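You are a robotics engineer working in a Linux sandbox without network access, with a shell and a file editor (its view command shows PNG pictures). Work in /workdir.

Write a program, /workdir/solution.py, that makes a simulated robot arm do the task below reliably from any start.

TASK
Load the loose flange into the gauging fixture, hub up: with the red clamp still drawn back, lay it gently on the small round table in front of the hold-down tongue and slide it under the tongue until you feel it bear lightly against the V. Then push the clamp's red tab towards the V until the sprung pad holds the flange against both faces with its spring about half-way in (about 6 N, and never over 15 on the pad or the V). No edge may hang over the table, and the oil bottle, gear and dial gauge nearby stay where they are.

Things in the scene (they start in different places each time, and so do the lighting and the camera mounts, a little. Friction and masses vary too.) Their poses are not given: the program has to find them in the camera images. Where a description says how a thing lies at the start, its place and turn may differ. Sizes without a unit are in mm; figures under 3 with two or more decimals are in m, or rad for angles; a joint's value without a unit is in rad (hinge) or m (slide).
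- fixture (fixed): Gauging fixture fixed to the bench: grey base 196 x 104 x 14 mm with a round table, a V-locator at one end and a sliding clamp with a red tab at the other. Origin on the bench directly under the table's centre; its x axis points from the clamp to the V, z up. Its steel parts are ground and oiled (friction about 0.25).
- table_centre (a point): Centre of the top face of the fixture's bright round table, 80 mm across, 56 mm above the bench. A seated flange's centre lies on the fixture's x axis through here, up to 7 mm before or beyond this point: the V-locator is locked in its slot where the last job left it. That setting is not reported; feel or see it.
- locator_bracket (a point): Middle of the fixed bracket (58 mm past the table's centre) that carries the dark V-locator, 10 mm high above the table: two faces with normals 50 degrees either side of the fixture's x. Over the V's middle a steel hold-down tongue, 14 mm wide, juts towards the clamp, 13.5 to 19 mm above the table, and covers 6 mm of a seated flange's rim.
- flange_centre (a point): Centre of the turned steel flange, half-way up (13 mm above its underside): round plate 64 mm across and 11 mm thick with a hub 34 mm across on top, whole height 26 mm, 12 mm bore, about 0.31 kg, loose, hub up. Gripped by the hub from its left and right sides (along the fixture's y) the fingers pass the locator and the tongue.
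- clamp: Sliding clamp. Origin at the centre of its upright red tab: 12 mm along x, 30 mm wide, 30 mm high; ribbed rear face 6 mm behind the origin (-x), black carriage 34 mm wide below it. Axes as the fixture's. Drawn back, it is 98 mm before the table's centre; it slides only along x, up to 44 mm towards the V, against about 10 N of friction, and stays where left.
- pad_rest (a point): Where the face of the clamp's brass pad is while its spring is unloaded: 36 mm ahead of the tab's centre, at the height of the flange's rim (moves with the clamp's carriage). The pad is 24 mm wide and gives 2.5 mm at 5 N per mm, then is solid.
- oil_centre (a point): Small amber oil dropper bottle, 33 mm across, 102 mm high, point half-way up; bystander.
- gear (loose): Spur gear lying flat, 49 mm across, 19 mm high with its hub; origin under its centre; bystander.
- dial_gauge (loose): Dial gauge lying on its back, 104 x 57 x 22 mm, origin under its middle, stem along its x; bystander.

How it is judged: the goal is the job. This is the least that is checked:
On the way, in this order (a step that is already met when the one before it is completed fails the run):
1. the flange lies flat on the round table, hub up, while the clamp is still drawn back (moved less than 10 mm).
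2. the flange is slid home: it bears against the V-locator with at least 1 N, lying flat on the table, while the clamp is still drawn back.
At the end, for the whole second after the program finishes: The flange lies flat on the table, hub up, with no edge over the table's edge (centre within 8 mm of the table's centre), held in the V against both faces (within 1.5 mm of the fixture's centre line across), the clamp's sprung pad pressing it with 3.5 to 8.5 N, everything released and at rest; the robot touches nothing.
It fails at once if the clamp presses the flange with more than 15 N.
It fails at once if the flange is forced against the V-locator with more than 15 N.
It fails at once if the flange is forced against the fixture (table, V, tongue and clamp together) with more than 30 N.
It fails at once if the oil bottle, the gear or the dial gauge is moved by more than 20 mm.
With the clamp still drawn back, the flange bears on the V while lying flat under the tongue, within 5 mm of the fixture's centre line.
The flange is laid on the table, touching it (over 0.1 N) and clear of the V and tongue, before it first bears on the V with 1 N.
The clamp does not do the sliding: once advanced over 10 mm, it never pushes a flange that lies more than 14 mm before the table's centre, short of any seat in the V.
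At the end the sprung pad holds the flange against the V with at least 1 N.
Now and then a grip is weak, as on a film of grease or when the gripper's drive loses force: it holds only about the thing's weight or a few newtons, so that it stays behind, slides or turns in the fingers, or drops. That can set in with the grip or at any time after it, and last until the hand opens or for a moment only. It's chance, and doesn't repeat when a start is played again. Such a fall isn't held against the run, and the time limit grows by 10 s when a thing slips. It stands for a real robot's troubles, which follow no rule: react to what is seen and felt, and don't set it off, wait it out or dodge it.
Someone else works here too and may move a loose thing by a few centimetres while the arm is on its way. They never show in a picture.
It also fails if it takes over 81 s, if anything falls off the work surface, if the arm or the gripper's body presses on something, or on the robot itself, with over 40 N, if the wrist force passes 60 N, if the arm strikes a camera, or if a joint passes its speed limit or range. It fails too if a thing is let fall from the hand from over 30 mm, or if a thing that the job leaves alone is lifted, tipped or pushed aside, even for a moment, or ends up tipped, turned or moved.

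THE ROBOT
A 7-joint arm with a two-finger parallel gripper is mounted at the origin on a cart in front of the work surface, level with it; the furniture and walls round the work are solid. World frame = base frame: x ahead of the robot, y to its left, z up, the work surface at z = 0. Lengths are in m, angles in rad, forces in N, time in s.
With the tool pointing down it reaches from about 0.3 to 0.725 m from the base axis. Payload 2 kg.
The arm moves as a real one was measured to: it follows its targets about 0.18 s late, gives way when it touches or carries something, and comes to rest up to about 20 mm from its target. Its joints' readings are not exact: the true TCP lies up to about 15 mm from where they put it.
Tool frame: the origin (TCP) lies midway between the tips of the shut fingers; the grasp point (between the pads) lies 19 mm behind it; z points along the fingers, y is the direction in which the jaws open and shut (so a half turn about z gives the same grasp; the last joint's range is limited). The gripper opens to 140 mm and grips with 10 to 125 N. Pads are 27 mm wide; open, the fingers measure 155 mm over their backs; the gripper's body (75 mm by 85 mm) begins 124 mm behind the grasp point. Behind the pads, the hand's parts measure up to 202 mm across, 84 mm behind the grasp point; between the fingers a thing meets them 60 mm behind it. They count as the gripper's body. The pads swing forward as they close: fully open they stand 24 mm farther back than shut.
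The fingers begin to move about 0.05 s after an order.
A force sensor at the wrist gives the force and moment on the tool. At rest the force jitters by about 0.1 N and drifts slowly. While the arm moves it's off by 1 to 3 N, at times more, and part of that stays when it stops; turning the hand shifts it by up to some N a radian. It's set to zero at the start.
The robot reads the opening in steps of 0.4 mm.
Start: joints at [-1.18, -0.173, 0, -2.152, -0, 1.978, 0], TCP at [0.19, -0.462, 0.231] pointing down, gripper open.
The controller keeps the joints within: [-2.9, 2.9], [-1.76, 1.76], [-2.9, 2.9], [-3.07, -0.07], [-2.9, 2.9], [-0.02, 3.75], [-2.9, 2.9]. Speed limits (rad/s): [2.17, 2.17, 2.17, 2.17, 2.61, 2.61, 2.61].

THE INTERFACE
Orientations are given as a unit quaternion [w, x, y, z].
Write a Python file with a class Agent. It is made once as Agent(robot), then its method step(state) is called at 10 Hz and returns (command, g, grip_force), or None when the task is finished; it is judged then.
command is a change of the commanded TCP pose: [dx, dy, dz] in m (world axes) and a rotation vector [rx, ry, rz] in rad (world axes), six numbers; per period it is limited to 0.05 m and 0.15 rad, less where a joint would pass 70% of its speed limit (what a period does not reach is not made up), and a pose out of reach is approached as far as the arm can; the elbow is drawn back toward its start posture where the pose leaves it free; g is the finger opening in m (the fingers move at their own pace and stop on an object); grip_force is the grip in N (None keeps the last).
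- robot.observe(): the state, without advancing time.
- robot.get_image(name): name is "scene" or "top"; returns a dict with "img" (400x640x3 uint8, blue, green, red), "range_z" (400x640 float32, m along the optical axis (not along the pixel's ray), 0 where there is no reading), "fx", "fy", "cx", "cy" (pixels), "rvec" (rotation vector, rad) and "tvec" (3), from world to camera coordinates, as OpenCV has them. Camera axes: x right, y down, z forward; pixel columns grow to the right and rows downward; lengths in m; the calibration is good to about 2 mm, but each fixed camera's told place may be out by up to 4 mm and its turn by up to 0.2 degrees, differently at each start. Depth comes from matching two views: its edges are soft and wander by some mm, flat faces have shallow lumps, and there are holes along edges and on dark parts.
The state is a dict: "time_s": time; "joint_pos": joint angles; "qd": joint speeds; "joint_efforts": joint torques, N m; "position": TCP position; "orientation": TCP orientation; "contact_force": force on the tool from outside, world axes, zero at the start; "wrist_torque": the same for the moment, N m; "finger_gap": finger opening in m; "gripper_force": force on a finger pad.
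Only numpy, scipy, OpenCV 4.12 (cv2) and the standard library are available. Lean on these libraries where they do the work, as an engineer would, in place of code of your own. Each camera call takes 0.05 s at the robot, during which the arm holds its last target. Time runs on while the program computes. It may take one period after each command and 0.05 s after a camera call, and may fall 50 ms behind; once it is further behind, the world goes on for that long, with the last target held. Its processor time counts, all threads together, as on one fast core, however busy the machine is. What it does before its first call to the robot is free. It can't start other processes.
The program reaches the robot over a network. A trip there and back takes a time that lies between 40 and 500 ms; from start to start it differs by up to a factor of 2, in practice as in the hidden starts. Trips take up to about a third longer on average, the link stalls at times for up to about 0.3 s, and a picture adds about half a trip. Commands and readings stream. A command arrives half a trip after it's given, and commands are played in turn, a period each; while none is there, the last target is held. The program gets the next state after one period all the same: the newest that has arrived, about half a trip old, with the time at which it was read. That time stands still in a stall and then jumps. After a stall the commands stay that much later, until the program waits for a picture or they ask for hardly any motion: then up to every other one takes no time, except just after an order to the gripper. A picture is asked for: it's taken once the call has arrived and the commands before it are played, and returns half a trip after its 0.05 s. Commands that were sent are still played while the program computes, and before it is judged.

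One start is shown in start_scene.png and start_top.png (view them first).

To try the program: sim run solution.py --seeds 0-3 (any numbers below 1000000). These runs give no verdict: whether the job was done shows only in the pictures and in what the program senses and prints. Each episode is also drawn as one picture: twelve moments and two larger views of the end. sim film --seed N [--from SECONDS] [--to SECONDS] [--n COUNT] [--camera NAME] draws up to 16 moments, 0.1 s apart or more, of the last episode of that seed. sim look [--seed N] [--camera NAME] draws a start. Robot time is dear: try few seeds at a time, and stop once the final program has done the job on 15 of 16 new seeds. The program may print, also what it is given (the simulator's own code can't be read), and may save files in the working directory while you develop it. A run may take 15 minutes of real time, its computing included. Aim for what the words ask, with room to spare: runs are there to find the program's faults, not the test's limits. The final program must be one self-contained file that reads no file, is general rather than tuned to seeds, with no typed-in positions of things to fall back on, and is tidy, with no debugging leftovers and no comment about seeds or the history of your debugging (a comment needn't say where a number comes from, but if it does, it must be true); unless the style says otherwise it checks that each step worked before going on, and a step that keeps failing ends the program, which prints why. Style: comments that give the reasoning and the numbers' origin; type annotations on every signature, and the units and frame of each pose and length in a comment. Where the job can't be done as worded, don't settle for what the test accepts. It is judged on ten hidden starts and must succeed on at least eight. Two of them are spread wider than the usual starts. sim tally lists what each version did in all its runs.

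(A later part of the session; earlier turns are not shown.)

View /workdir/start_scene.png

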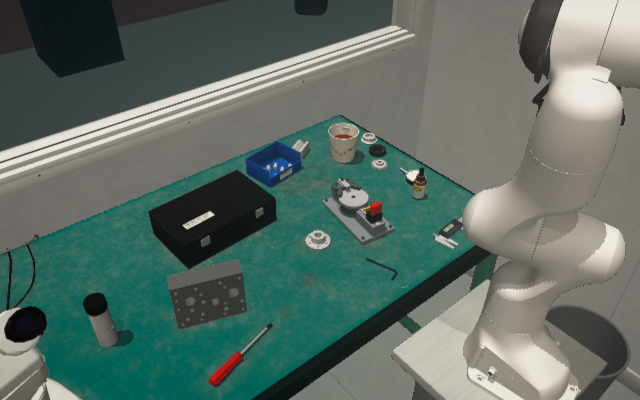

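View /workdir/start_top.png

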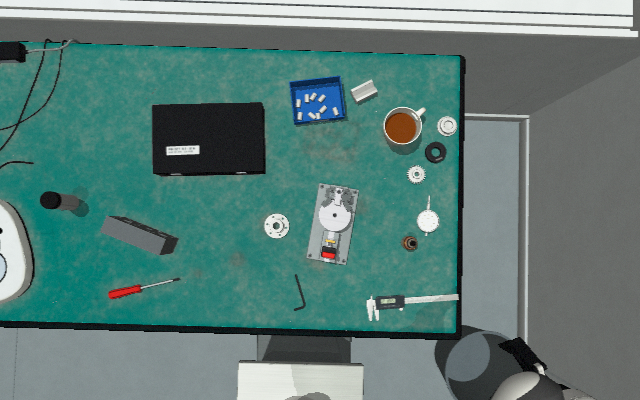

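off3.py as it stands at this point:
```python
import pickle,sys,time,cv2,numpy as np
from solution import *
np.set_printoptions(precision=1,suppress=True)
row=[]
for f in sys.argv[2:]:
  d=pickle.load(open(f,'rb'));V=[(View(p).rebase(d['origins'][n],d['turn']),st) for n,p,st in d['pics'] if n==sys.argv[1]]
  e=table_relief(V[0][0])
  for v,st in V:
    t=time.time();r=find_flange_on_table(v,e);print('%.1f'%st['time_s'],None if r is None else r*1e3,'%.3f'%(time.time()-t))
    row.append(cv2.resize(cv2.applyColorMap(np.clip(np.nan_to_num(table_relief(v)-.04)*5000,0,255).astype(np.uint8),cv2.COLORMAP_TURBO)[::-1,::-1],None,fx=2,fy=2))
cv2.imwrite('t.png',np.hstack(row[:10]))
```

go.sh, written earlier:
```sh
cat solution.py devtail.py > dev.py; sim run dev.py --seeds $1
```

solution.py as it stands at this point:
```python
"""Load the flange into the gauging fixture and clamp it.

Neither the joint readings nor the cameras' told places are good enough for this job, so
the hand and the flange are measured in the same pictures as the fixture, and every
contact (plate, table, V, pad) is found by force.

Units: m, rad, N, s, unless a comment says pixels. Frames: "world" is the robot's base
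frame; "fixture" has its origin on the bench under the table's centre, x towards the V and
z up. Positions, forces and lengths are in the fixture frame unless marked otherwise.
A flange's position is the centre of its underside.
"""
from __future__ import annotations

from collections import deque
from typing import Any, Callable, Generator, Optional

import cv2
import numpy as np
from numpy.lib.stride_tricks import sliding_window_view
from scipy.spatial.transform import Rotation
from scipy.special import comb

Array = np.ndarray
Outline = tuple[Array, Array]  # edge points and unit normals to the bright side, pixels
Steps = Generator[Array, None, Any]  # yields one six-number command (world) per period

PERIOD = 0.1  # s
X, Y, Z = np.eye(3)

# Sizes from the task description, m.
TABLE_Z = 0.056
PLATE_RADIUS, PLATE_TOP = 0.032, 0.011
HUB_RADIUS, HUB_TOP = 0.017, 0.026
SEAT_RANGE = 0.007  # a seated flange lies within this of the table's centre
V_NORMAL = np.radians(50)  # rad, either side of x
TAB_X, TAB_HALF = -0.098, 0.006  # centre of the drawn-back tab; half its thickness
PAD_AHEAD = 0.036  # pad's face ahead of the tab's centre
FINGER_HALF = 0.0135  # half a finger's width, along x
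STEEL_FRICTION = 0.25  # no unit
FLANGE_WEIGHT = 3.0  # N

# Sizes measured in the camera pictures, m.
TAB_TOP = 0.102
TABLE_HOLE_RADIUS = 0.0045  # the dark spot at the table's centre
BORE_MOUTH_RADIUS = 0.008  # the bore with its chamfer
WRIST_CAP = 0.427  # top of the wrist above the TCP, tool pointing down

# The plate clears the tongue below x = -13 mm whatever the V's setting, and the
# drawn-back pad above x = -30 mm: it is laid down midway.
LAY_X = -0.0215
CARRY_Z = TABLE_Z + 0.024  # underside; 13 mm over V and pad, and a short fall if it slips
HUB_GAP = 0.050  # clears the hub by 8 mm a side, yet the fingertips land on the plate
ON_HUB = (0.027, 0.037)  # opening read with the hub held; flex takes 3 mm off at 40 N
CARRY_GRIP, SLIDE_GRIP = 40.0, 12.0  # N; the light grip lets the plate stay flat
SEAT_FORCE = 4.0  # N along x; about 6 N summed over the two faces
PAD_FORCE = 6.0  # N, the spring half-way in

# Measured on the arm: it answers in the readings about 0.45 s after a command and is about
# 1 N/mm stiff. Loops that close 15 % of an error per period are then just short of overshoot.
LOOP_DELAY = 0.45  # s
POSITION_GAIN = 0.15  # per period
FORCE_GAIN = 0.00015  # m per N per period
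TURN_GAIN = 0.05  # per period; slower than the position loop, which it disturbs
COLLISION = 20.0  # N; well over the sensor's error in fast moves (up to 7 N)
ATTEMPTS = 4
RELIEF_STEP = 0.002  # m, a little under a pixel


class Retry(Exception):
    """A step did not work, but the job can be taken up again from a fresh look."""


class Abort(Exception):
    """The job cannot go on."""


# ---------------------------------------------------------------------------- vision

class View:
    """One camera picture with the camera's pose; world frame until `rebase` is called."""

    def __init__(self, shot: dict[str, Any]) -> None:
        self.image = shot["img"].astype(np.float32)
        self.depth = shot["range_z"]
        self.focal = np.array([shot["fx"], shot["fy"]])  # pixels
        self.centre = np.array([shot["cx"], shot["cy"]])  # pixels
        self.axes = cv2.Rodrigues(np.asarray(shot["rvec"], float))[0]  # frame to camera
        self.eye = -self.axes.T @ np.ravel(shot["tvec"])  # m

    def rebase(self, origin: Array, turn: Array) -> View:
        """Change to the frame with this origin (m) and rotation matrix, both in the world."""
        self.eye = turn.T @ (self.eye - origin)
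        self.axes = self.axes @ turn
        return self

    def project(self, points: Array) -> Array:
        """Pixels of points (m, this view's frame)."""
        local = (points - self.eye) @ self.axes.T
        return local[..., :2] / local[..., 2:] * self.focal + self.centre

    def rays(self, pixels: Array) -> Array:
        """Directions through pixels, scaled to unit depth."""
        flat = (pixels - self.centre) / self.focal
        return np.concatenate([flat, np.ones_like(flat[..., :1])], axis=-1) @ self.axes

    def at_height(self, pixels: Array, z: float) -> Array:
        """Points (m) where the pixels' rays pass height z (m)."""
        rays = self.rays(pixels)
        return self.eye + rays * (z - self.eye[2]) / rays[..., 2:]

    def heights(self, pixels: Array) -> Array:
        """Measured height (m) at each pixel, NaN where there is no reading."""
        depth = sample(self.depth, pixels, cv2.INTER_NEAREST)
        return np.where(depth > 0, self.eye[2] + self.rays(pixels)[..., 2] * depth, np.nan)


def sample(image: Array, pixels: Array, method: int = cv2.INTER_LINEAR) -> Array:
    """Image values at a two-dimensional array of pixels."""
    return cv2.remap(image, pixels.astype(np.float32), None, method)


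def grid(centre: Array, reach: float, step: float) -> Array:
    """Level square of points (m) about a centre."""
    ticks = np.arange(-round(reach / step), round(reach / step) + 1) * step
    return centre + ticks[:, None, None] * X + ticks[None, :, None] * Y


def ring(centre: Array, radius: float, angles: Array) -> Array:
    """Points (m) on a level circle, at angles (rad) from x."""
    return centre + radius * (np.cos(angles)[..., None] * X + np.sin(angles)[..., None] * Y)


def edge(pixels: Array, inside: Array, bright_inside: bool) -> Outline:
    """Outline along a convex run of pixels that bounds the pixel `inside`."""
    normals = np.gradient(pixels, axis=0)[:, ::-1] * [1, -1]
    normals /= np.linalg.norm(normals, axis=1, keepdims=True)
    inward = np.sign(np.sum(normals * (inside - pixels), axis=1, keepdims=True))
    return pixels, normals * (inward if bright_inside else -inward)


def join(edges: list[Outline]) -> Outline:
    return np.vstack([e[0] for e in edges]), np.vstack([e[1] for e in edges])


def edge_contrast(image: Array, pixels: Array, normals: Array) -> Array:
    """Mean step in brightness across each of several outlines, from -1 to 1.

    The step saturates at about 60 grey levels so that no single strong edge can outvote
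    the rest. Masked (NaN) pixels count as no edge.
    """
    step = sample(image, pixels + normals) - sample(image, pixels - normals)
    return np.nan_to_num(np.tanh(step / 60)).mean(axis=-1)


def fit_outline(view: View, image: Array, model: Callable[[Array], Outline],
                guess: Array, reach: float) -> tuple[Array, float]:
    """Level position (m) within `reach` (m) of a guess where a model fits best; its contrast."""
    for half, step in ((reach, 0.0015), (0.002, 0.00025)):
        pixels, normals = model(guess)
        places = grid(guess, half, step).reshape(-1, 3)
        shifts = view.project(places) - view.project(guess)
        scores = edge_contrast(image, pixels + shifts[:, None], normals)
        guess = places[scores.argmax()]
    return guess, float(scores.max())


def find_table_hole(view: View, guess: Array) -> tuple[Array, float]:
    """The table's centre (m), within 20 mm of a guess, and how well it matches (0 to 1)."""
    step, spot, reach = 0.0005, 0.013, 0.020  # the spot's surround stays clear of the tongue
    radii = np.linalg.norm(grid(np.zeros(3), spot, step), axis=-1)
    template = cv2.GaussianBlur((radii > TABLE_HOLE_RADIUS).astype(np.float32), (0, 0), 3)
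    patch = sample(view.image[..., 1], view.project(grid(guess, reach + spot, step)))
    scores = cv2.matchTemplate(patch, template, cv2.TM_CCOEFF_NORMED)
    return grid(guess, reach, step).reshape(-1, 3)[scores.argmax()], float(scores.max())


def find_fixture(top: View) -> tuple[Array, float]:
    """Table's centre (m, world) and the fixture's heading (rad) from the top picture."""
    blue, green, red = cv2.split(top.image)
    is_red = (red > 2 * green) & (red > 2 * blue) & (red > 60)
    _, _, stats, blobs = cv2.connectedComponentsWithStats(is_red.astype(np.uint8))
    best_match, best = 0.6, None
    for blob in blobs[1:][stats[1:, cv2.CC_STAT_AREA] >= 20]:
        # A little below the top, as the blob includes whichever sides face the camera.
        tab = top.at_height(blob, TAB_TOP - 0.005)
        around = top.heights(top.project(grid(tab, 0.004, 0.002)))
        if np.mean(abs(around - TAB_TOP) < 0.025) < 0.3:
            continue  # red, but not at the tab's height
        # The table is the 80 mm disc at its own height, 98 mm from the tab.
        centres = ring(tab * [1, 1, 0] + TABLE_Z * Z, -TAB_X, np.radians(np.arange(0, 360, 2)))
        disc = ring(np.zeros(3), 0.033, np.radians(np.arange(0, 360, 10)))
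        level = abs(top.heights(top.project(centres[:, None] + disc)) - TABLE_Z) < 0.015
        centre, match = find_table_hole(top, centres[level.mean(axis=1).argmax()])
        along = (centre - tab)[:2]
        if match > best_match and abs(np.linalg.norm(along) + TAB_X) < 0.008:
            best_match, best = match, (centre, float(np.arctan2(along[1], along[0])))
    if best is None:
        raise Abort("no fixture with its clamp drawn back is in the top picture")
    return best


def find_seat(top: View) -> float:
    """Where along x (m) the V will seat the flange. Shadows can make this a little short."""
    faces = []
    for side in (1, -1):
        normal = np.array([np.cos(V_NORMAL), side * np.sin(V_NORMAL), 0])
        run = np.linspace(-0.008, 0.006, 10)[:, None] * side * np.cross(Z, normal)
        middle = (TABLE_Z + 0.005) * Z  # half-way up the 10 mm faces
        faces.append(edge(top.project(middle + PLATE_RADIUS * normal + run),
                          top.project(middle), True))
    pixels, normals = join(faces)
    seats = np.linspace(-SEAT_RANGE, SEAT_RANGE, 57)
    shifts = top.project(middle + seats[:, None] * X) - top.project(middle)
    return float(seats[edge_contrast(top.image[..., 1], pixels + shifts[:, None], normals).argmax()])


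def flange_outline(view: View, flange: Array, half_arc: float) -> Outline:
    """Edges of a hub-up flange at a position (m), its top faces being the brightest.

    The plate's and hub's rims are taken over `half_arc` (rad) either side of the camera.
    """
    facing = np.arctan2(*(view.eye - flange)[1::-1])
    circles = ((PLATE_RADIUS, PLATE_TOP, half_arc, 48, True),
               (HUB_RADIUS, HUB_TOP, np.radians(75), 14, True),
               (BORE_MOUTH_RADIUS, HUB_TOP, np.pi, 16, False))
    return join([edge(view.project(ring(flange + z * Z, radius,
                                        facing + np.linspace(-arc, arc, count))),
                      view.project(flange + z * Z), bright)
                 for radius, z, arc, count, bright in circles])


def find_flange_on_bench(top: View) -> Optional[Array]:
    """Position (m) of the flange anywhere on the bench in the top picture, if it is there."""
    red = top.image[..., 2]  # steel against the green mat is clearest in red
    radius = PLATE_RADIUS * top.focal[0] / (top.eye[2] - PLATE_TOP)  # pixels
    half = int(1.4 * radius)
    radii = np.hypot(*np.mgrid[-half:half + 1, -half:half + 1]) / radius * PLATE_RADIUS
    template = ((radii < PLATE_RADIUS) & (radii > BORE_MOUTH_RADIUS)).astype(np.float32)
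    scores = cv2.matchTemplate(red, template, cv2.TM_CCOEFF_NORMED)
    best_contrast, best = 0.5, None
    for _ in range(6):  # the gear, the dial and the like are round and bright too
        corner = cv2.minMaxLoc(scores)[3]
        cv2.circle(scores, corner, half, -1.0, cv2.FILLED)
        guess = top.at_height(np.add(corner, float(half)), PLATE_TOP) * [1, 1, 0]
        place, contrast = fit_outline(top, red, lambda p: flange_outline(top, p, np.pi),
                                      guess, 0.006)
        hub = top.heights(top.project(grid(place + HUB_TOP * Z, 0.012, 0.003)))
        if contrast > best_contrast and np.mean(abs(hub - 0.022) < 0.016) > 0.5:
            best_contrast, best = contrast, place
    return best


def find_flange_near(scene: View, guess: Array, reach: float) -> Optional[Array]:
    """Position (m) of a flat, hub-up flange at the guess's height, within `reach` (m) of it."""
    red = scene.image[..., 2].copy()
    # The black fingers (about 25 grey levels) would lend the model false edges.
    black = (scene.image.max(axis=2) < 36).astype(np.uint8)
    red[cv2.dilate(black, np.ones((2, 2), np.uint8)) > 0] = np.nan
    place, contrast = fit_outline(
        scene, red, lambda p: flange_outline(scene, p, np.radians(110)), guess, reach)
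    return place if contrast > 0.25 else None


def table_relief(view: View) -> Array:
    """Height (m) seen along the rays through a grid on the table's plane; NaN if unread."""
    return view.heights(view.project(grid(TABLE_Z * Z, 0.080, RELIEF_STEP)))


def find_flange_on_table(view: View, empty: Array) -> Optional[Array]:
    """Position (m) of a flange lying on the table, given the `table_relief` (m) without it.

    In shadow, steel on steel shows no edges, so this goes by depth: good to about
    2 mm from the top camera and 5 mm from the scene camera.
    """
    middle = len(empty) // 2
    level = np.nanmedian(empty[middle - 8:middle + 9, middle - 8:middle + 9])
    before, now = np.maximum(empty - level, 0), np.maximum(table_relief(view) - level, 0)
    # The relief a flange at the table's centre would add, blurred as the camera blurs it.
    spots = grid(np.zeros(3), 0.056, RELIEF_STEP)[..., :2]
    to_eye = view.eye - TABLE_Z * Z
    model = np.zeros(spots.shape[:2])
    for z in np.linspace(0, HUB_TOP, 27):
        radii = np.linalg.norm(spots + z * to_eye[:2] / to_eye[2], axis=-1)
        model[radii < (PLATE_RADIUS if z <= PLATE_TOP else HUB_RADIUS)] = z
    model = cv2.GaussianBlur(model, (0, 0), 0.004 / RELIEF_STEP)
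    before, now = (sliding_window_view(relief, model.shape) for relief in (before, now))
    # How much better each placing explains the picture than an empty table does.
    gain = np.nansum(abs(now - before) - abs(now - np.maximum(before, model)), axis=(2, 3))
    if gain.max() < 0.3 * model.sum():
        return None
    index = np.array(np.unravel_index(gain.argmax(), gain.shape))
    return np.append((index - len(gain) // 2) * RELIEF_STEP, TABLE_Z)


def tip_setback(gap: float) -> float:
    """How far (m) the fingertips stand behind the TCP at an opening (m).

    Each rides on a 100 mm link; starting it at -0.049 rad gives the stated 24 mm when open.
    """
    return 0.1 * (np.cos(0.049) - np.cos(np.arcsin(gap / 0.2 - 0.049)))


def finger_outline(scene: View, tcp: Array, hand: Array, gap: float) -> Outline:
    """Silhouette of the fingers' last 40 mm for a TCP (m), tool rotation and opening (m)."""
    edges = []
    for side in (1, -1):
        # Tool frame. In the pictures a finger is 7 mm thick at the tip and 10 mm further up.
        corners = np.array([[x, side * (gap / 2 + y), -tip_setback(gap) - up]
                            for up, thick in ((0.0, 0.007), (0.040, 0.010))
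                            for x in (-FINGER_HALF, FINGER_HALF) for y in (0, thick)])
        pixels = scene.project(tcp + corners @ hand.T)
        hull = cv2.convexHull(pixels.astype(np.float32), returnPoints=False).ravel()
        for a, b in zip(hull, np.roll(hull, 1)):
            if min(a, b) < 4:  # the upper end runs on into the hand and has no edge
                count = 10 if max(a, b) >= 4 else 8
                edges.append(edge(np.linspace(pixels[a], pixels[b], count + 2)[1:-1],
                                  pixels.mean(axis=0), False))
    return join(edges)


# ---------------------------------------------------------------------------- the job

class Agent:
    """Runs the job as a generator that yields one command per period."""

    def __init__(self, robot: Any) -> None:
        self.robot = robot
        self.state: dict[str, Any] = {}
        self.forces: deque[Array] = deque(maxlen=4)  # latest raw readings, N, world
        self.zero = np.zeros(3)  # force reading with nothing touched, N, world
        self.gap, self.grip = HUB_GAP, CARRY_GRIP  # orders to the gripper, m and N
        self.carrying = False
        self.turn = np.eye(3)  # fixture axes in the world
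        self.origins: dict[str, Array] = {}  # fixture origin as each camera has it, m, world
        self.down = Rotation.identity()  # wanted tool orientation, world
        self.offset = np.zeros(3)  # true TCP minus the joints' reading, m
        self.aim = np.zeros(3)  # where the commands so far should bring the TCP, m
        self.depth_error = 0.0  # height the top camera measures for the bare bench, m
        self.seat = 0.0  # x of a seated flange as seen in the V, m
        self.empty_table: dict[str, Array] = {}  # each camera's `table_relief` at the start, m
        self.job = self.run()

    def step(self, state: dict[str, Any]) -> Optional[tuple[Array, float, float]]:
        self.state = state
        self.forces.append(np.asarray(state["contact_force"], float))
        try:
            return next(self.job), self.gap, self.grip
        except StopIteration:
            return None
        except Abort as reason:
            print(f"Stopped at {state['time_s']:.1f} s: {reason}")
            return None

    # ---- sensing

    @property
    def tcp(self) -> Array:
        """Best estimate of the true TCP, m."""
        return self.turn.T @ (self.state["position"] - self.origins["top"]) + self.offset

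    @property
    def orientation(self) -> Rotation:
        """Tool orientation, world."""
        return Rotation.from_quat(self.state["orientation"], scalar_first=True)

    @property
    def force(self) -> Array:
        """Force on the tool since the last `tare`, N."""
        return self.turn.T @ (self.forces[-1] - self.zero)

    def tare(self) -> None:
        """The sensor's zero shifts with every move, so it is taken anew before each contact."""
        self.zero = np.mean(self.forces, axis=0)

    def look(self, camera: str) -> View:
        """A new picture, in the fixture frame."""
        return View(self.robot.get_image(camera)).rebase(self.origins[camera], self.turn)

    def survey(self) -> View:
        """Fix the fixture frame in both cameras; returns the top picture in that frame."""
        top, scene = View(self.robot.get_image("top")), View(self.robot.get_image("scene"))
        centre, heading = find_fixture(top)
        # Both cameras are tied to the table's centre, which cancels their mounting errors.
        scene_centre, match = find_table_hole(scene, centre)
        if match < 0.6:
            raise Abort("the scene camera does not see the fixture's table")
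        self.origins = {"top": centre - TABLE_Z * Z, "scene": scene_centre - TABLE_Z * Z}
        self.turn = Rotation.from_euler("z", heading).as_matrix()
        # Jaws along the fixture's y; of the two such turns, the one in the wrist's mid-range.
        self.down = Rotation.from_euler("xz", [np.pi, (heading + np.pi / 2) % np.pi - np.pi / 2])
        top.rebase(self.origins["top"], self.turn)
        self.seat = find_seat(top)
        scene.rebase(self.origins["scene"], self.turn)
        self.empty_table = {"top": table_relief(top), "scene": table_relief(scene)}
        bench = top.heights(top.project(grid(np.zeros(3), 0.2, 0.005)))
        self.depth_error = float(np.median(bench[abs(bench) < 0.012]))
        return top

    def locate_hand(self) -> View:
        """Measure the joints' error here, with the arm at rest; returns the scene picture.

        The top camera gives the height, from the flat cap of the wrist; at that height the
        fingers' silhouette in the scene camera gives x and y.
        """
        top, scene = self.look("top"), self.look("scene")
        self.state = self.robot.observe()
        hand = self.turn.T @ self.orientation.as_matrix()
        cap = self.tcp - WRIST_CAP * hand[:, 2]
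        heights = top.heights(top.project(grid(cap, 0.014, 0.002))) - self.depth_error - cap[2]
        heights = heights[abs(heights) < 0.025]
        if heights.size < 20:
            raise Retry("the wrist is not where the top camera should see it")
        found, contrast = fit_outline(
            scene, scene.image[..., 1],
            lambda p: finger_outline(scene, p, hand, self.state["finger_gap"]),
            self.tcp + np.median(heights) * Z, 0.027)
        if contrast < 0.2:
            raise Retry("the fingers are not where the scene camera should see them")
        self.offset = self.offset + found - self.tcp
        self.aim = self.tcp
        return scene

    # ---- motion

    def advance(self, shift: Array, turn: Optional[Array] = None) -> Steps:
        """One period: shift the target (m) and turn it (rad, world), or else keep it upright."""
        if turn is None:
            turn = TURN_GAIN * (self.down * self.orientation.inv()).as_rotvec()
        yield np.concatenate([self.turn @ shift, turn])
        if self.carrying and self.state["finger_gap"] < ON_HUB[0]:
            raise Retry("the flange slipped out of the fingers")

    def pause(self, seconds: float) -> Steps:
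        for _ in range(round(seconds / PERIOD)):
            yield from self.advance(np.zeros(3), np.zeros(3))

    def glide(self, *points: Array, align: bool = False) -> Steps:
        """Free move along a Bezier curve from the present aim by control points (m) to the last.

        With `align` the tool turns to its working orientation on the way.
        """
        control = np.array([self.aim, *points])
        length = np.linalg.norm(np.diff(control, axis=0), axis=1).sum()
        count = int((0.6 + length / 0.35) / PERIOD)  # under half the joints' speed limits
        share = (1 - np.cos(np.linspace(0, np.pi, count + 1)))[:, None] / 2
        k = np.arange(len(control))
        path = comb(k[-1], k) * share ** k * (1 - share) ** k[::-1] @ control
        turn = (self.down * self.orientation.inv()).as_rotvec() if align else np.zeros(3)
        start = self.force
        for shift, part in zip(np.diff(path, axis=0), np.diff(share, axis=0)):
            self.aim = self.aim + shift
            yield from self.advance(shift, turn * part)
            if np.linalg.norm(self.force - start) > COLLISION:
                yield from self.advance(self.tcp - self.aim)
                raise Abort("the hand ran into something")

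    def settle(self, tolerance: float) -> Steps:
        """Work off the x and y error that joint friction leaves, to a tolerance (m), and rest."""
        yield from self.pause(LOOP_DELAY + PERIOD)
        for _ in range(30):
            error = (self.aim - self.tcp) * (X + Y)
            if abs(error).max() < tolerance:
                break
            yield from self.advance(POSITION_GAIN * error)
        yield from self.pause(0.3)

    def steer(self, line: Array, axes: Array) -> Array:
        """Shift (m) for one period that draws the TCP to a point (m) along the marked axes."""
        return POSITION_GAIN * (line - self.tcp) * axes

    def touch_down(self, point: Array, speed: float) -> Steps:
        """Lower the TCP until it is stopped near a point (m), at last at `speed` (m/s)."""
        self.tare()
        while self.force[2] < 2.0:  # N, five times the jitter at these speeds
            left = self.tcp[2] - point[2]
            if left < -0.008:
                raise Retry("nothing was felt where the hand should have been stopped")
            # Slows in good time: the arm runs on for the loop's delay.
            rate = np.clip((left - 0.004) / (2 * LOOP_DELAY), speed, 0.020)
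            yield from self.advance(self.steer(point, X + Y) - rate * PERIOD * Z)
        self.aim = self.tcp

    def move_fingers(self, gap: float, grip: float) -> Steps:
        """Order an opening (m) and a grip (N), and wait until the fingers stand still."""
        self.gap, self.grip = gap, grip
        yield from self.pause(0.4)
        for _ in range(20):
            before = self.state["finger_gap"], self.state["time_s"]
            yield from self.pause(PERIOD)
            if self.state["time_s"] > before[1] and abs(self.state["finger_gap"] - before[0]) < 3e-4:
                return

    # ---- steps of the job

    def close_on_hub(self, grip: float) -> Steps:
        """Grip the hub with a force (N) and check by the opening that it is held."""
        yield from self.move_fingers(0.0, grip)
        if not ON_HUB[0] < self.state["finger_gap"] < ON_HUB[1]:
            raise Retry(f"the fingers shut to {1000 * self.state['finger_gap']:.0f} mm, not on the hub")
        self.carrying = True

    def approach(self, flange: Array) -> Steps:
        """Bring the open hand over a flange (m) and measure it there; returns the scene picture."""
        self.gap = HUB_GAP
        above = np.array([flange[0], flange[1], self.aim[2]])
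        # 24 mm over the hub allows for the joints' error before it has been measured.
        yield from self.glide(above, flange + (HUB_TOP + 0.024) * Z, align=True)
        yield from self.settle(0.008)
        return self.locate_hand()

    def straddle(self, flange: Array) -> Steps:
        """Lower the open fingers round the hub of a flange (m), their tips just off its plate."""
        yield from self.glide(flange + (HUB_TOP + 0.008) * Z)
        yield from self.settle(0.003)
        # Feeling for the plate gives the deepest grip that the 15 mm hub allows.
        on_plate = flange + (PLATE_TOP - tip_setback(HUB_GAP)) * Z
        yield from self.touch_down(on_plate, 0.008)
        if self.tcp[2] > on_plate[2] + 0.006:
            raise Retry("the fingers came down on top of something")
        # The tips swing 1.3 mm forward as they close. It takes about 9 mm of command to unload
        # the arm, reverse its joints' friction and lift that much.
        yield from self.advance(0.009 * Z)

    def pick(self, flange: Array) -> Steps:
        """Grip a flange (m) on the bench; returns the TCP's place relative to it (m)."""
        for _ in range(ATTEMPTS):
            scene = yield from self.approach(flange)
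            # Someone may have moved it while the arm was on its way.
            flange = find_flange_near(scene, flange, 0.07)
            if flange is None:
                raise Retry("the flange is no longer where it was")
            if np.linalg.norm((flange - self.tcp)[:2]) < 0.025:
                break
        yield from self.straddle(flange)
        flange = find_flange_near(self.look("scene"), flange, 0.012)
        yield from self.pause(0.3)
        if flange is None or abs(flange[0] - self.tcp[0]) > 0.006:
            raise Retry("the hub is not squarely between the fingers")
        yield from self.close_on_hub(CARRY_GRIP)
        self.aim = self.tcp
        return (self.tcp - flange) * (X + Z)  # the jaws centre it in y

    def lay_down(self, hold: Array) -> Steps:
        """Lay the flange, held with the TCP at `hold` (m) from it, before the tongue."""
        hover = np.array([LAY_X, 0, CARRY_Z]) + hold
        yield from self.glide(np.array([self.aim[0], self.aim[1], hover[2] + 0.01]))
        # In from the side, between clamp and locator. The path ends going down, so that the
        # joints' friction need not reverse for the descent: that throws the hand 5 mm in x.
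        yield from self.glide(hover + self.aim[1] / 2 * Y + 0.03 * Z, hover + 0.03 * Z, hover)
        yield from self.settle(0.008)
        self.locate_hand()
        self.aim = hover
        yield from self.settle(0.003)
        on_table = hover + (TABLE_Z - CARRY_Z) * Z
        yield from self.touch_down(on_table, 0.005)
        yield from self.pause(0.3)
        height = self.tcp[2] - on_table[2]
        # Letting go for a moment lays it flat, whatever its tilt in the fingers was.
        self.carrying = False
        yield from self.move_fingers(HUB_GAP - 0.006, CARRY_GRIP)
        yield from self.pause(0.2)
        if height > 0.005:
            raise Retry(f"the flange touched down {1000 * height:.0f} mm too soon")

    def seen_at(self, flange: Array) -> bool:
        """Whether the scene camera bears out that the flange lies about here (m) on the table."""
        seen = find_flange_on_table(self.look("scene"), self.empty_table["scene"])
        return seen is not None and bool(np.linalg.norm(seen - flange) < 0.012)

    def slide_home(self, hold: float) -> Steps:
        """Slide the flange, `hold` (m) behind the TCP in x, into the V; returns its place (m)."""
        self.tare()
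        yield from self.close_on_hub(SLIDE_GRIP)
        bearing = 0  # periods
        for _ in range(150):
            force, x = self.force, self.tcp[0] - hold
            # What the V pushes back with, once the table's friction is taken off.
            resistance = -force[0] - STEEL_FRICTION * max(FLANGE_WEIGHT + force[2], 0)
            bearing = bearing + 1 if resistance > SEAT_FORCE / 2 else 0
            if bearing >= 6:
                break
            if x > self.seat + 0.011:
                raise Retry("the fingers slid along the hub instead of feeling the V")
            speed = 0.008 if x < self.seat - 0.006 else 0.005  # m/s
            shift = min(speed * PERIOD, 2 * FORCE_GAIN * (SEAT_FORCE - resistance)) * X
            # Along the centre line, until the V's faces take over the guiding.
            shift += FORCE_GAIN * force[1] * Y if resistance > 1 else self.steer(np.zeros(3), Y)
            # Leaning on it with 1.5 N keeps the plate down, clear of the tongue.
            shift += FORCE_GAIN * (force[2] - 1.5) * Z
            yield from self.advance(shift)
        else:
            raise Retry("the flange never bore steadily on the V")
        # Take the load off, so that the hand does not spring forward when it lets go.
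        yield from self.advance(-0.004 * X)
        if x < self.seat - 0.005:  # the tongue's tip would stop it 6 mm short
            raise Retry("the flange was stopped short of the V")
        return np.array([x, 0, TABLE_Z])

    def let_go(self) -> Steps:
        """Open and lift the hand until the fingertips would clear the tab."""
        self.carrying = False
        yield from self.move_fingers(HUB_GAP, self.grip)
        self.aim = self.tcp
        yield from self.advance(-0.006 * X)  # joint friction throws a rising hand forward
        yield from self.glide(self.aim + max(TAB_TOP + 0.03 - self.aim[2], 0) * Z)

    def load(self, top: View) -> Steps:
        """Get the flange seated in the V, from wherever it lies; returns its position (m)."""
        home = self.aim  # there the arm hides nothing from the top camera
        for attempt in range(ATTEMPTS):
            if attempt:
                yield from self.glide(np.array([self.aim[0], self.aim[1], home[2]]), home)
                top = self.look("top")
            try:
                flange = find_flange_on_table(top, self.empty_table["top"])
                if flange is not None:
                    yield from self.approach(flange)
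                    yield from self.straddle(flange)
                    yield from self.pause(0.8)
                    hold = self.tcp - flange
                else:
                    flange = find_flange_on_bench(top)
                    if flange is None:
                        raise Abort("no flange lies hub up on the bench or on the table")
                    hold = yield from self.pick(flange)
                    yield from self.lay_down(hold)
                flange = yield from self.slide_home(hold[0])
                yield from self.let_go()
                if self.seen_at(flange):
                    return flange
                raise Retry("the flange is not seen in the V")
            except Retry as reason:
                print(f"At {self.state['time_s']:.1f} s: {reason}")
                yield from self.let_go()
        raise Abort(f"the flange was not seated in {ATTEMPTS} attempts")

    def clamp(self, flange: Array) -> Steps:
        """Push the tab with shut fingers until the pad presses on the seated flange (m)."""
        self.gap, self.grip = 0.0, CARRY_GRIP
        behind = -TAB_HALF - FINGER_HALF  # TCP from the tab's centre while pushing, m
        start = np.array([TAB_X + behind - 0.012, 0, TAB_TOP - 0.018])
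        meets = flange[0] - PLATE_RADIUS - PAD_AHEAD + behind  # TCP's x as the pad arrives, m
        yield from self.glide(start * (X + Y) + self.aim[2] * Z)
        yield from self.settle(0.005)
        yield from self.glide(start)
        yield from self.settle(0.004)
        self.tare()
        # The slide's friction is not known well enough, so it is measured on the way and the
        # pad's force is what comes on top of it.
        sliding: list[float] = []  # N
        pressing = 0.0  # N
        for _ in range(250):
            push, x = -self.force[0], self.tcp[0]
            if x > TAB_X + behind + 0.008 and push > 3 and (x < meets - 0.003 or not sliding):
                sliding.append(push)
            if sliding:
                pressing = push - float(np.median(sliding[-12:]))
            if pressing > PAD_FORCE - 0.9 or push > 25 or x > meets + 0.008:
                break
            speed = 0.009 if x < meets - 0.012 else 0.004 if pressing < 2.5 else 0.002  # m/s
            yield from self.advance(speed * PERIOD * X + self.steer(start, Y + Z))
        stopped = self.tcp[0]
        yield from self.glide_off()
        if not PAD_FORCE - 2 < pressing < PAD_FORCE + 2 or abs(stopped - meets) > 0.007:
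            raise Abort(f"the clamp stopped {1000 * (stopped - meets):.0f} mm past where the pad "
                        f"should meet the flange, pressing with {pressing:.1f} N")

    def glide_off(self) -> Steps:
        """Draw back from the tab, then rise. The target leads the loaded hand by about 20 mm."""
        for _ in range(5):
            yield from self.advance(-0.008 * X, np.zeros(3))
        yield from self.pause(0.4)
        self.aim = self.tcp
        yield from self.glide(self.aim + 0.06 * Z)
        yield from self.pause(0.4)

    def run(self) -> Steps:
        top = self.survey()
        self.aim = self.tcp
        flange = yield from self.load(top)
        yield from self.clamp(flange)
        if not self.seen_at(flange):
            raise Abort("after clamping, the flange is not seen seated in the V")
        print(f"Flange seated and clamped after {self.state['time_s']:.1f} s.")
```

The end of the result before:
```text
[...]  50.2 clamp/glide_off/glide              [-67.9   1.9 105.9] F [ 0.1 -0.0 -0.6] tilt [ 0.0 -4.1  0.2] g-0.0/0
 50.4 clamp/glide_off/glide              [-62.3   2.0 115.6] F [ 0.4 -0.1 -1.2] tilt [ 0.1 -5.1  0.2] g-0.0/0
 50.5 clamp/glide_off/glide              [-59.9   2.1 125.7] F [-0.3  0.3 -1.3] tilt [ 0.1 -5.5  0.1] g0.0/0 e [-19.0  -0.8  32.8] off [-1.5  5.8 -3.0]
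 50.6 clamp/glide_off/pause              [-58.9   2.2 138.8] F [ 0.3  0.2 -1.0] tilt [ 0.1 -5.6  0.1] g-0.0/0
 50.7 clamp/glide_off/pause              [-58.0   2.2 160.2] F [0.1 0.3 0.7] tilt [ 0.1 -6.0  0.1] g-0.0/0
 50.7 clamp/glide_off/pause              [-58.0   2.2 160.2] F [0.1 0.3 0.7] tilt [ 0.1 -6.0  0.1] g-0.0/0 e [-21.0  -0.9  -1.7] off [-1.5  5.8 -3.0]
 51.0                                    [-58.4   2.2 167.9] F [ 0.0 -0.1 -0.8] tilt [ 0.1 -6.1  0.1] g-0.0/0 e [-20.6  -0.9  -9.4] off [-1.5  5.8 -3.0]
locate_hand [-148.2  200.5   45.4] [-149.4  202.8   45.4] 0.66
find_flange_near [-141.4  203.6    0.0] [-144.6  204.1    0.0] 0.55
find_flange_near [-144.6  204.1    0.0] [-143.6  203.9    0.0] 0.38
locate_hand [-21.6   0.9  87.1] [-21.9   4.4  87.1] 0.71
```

```bash
cd /workdir; cat > off4.py <<'E'
import pickle,sys,cv2,numpy as np
from solution import *
row=[]
for f,k,z,x in eval(sys.argv[1]):
    import glob
    d=pickle.load(open(glob.glob('data/r_%d_*'%f)[0],'rb'));n,p,st=d['pics'][k];v=View(p).rebase(d['origins'][n],d['turn'])
    im=sample(v.image,v.project(grid(np.array([-.02,0,z]),.1,.0004)[::-1,::-1]),cv2.INTER_CUBIC).clip(0,255).astype(np.uint8)[:,120:380].copy()
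    px=lambda x,y:(int(130-y/.0004),int(250-(x+.02)/.0004))
    for a in np.linspace(0,6.28,30):
        for r in(.032,.008): cv2.circle(im,px(x+r*np.cos(a),r*np.sin(a)),1,(0,0,255),-1)
    row.append(cv2.resize(im,None,fx=1.5,fy=1.5))
cv2.imwrite('t.png',np.hstack(row))
E
python3 off4.py "[(8,-1,.067,.003),(8,-1,.082,.003),(8,-2,.067,.003),(8,-2,.082,.003)]"; cp t.png t1.png; python3 off3.py scene data/r_9*
```

View /workdir/t1.png

View /workdir/pics/film_11_0.png

```text
0.4 None 0.165
4.6 None 0.023
9.1 None 0.023
14.0 [-10.   2.  56.] 0.025
26.4 [ 0.  4. 56.] 0.026
51.2 [-2.  6. 56.] 0.027
51.5 [ 0.  4. 56.] 0.022
```

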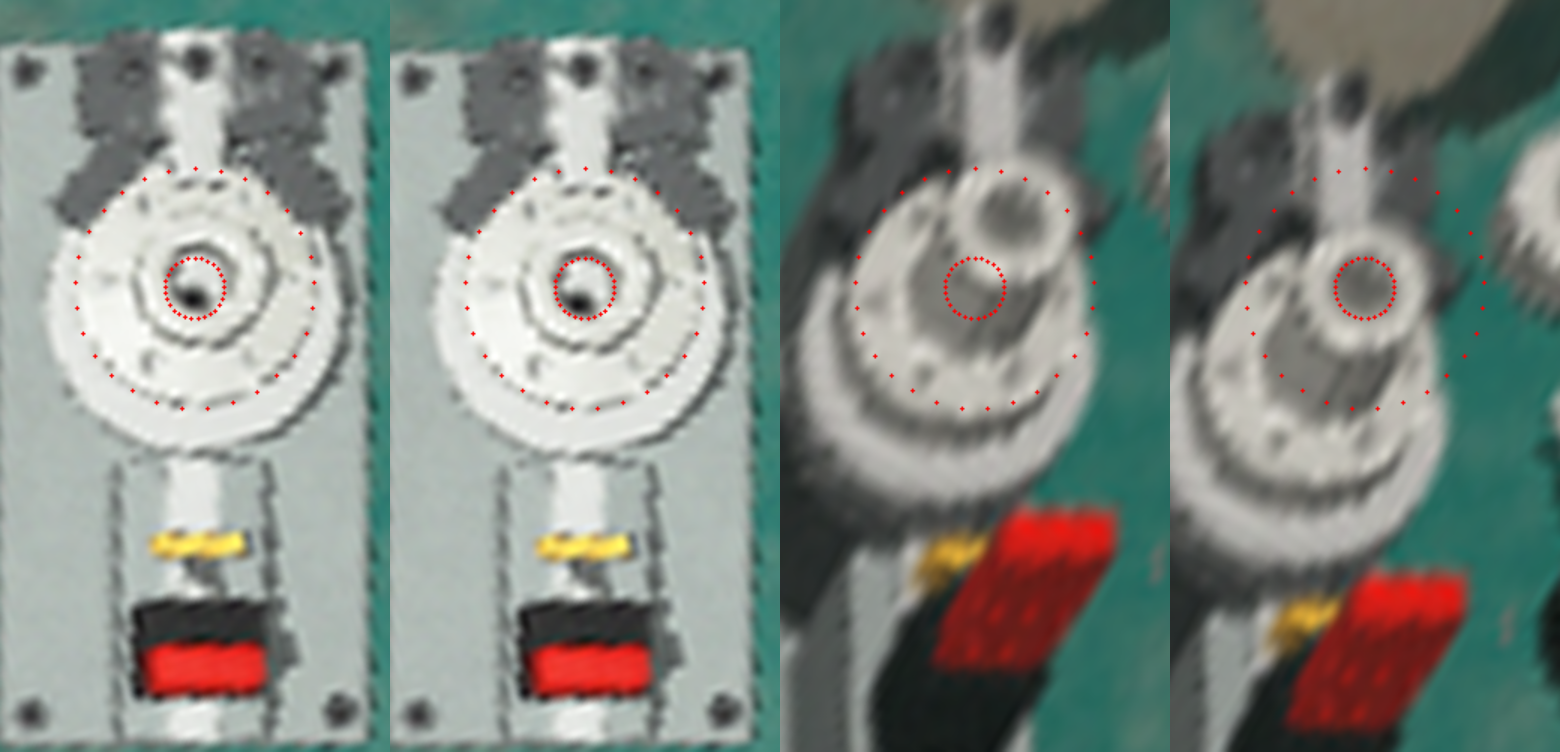

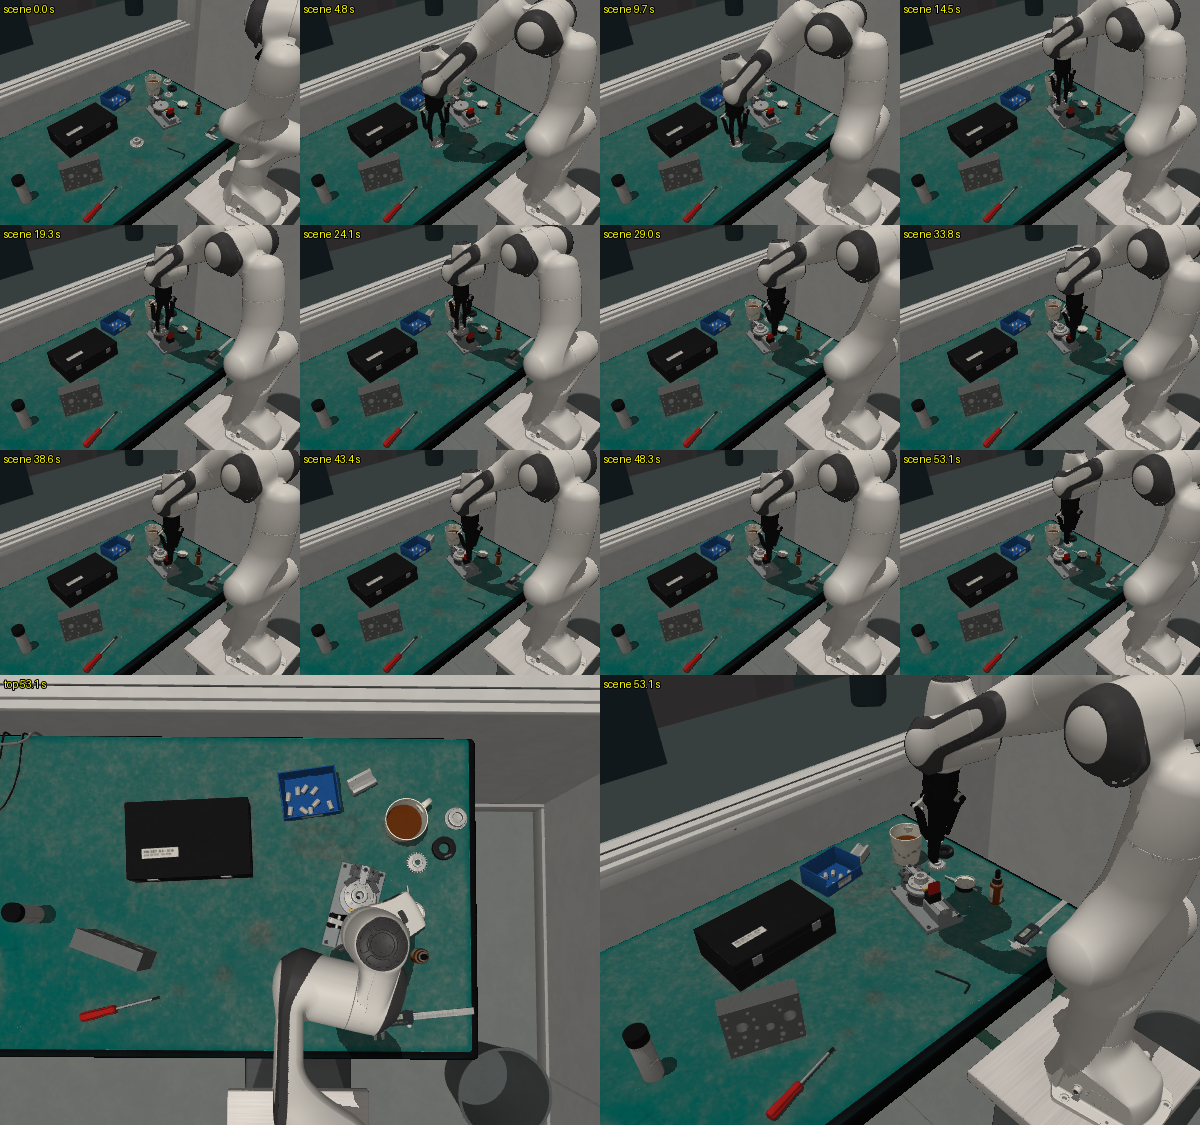

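```bash
cd /workdir; python3 - <<'E'
s=open('solution.py').read()
def rep(a,b):
    global s
    assert a in s,a
    s=s.replace(a,b)
a=s.index('    def clamp');b=s.index('    def run')
s=s[:a]+'''    def press_tab(self, line: Array, meets: float) -> Steps:
        """Push along x through a point (m) until the pad presses; returns its force (N).

        `meets` is the TCP's x (m) at which the pad should reach the flange. The slide's
        friction is not known well enough, so it is measured on the way, and the pad's force
        is what comes on top. It is sampled by distance, not time: the hand all but stops
        once the spring bears, so the spring's force stays out of the median.
        """
        self.tare()
        sliding: deque[float] = deque(maxlen=15)  # N
        mark: Optional[float] = None  # x at which friction is next sampled, m
        push = pressing = 0.0  # N
        for _ in range(250):
            force, x = self.force, self.tcp[0]
            push = (push - force[0]) / 2  # smoothed against the jitter
            if mark is None and push > 4:  # on the tab; 2 mm further it is surely sliding
                mark = x + 0.002
            if mark is not None and x > mark:
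                sliding.append(push)
                mark = x + 0.0005
            if len(sliding) >= 8:
                pressing = push - float(np.median(sliding))
            # The arm adds about 0.7 N while the order to stop is on its way.
            if pressing > PAD_FORCE - 0.7 or push > 23 or x > meets + 0.010:
                break
            speed = 0.016 if x < meets - 0.012 else 0.006 if pressing < 3 else 0.004  # m/s
            # Yielding sideways keeps the position loop from straining against the tab's ribs.
            sideways = self.steer(line, Y + Z) + FORCE_GAIN * force * (Y + Z)
            yield from self.advance(speed * PERIOD * X + sideways)
        return pressing

    def clamp(self, flange: Array) -> Steps:
        """Push the tab with shut fingers until the pad holds the seated flange (m)."""
        self.gap, self.grip = 0.0, CARRY_GRIP
        behind = -TAB_HALF - FINGER_HALF  # TCP from the tab's centre while pushing, m
        start = np.array([TAB_X + behind - 0.012, 0, TAB_TOP - 0.018])
        meets = flange[0] - PLATE_RADIUS - PAD_AHEAD + behind
        yield from self.glide(start * (X + Y) + self.aim[2] * Z)
        yield from self.settle(0.005)
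        yield from self.glide(start)
        yield from self.settle(0.008)
        sent, began = self.sent, self.tcp
        pressing = yield from self.press_tab(start, meets)
        beyond = self.tcp[0] - meets  # m
        # Under load the target has run some 40 mm and 6 degrees ahead of the soft arm. All of
        # that is taken back, and 15 mm more, before the hand rises.
        lead = self.sent - sent
        back = self.tcp - began - lead[:3] - 0.015 * X
        self.aim = self.tcp - 0.015 * X
        for _ in range(6):
            yield from self.advance(back / 6, -lead[3:] / 6)
        yield from self.glide(self.aim + 0.06 * Z)
        yield from self.pause(0.5)
        if abs(pressing - PAD_FORCE) > 2 or abs(beyond) > 0.010:
            raise Abort(f"the clamp stopped {1000 * beyond:+.0f} mm from where the pad should "
                        f"meet the flange, pressing with {pressing:.1f} N")

'''+s[b:]
rep('''        yield np.concatenate([self.turn @ shift''','''        self.sent = self.sent + np.concatenate([shift, turn])
        yield np.concatenate([self.turn @ shift''')
rep('''        self.depth_error = 0.0''','''        self.sent = np.zeros(6)  # sum of all shifts (m) and turns (rad, world) commanded
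        self.depth_error = 0.0''')
rep('''before the tongue."""
        hover''','''before the tongue.

        Returns where it lies (m), with the fingers open round its hub.
        """
        hover''')
rep('''        height = self.tcp[2] - on_table[2]
''','''        flange = self.tcp - hold
        height = flange[2] - TABLE_Z
''')
rep('''mm too soon")
''','''mm too soon")
        return flange
''')
rep('''    def slide_home(self, hold: float) -> Steps:
        """Slide the flange, `hold` (m) behind the TCP in x, into the V; returns its place (m)."""
        self.tare()
        yield from self.close_on_hub(SLIDE_GRIP)
''','''    def slide_home(self, flange: Array) -> Steps:
        """Slide the flange (m) from between the fingers into the V; returns its new place (m)."""
        self.tare()
        yield from self.close_on_hub(SLIDE_GRIP)
        hold = self.tcp[0] - flange[0]  # m
''')
rep('''                if flange is not None:
                    yield from self.approach(flange)
''','''                if flange is not None:
                    # With the arm's shadow gone, the edges place it better than depth does.
                    sharper = find_flange_near(self.look("scene"), flange, 0.007)
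                    flange = flange if sharper is None else sharper
                    yield from self.approach(flange)
''')
rep('''                    hold = self.tcp - flange
''','')
rep('''                    yield from self.lay_down(hold)
                flange = yield from self.slide_home(hold[0])''','''                    flange = yield from self.lay_down(hold)
                flange = yield from self.slide_home(flange)''')
rep('''by depth: good to about
    2 mm from the top camera and 5 mm from the scene camera.''','by depth: good to about 5 mm.')
open('solution.py','w').write(s)
E
cat > sum.py <<'E'
import pickle,sys,glob,numpy as np
np.set_printoptions(precision=1,suppress=True,linewidth=220,floatmode='fixed')
for k in sys.argv[1:]:
    d=pickle.load(open(glob.glob('data/r_%s_*'%k)[0],'rb'));L=d['log'];print('==',k,'seat %.1f'%(d['seat']*1e3),'T %.1f'%L[-1]['st']['time_s'])
    def segs(p):
        out=[];prev=-9
        for i,l in enumerate(L):
            if l['tag'].endswith(p):
                if i!=prev+1: out.append([])
                out[-1].append(i);prev=i
        return out
    A=lambda ix,key:np.array([L[i][key] for i in ix])
    print(' fits',[(e[0][:6],round(e[4],2)) for e in d['ev']])
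    for p in('straddle/touch_down','lay_down/touch_down','slide_home'):
        for ix in segs(p):
            P=A(ix,'tcp')*1e3;F=A(range(ix[-1],min(ix[-1]+6,len(L))),'f');l=L[ix[-1]]
            print(' ',p,'t %.1f'%l['st']['time_s'],P[-1],'xrange',np.array([P[:,0].min(),P[:,0].max()]),'Fend',F[0],'max',abs(F).max(0),'off',l['off']*1e3,'tilt',l['tilt'])
    for ix in segs('press_tab'):
        ix=list(range(ix[0],ix[-1]+6));P=A(ix,'tcp')*1e3;F=-A(ix,'f')[:,0];x=P[:,0];xe=x.max();m=(x>xe-9)&(x<xe-3);pl=np.median(F[m]);c=x[np.argmax(F>4)]
        Fm=np.convolve(F,[.5,.5],'same').max();kn=x[np.where(F[:-6]<pl+.5)[0][-1]]
        print('  tab at %.1f plateau %.1f(sd %.2f) early %.1f pad %.1f knee->end %.2f s_from_travel %.1f'%(c,pl,F[m].std(),np.median(F[(x>c+2)&(x<c+10)]),Fm-pl,xe-kn,kn-c-30),'z',P[-6,2].round(1),'F',L[ix[-6]]['f'],'end',L[-1]['tcp']*1e3,L[-1]['tilt'])
E
sh go.sh 1-3
```

```text
seed 1: ran (43.13 s, 0.45 s of it while the program computed)
  peaks (forces smoothed over 0.04 s; joint_speed as a share of its limit): {'wrist_N': 16.08, 'joint_speed': 0.34}
  printed:
    Flange seated and clamped after 40.9 s.
    data/r_11_1537.pkl seat -5.0
seed 2: ran (74.82 s, 0.65 s of it while the program computed)
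  peaks (forces smoothed over 0.04 s; joint_speed as a share of its limit): {'wrist_N': 15.69, 'joint_speed': 0.4}; upsets: ['flange was moved 19 mm at 2.5 s']
  printed:
    At 10.5 s: the flange slipped out of the fingers
    At 27.3 s: the flange slipped out of the fingers
    Flange seated and clamped after 72.6 s.
    data/r_12_1538.pkl seat -1.7
seed 3: ran (31.96 s, 0.23 s of it while the program computed)
  peaks (forces smoothed over 0.04 s; joint_speed as a share of its limit): {'wrist_N': 9.46, 'joint_speed': 0.36}; upsets: ['flange was moved 25 mm at 2.4 s']
  printed:
    At 26.0 s: the flange was stopped short of the V
    Stopped at 29.6 s: no flange lies hub up on the bench or on the table
    data/r_10_1539.pkl seat -5.8
seed 1 drawn, picture: /workdir/pics/film_14_1.png
seed 2 drawn, picture: /workdir/pics/film_14_2.png
seed 3 drawn, picture: /workdir/pics/film_14_3.png
3 run
```

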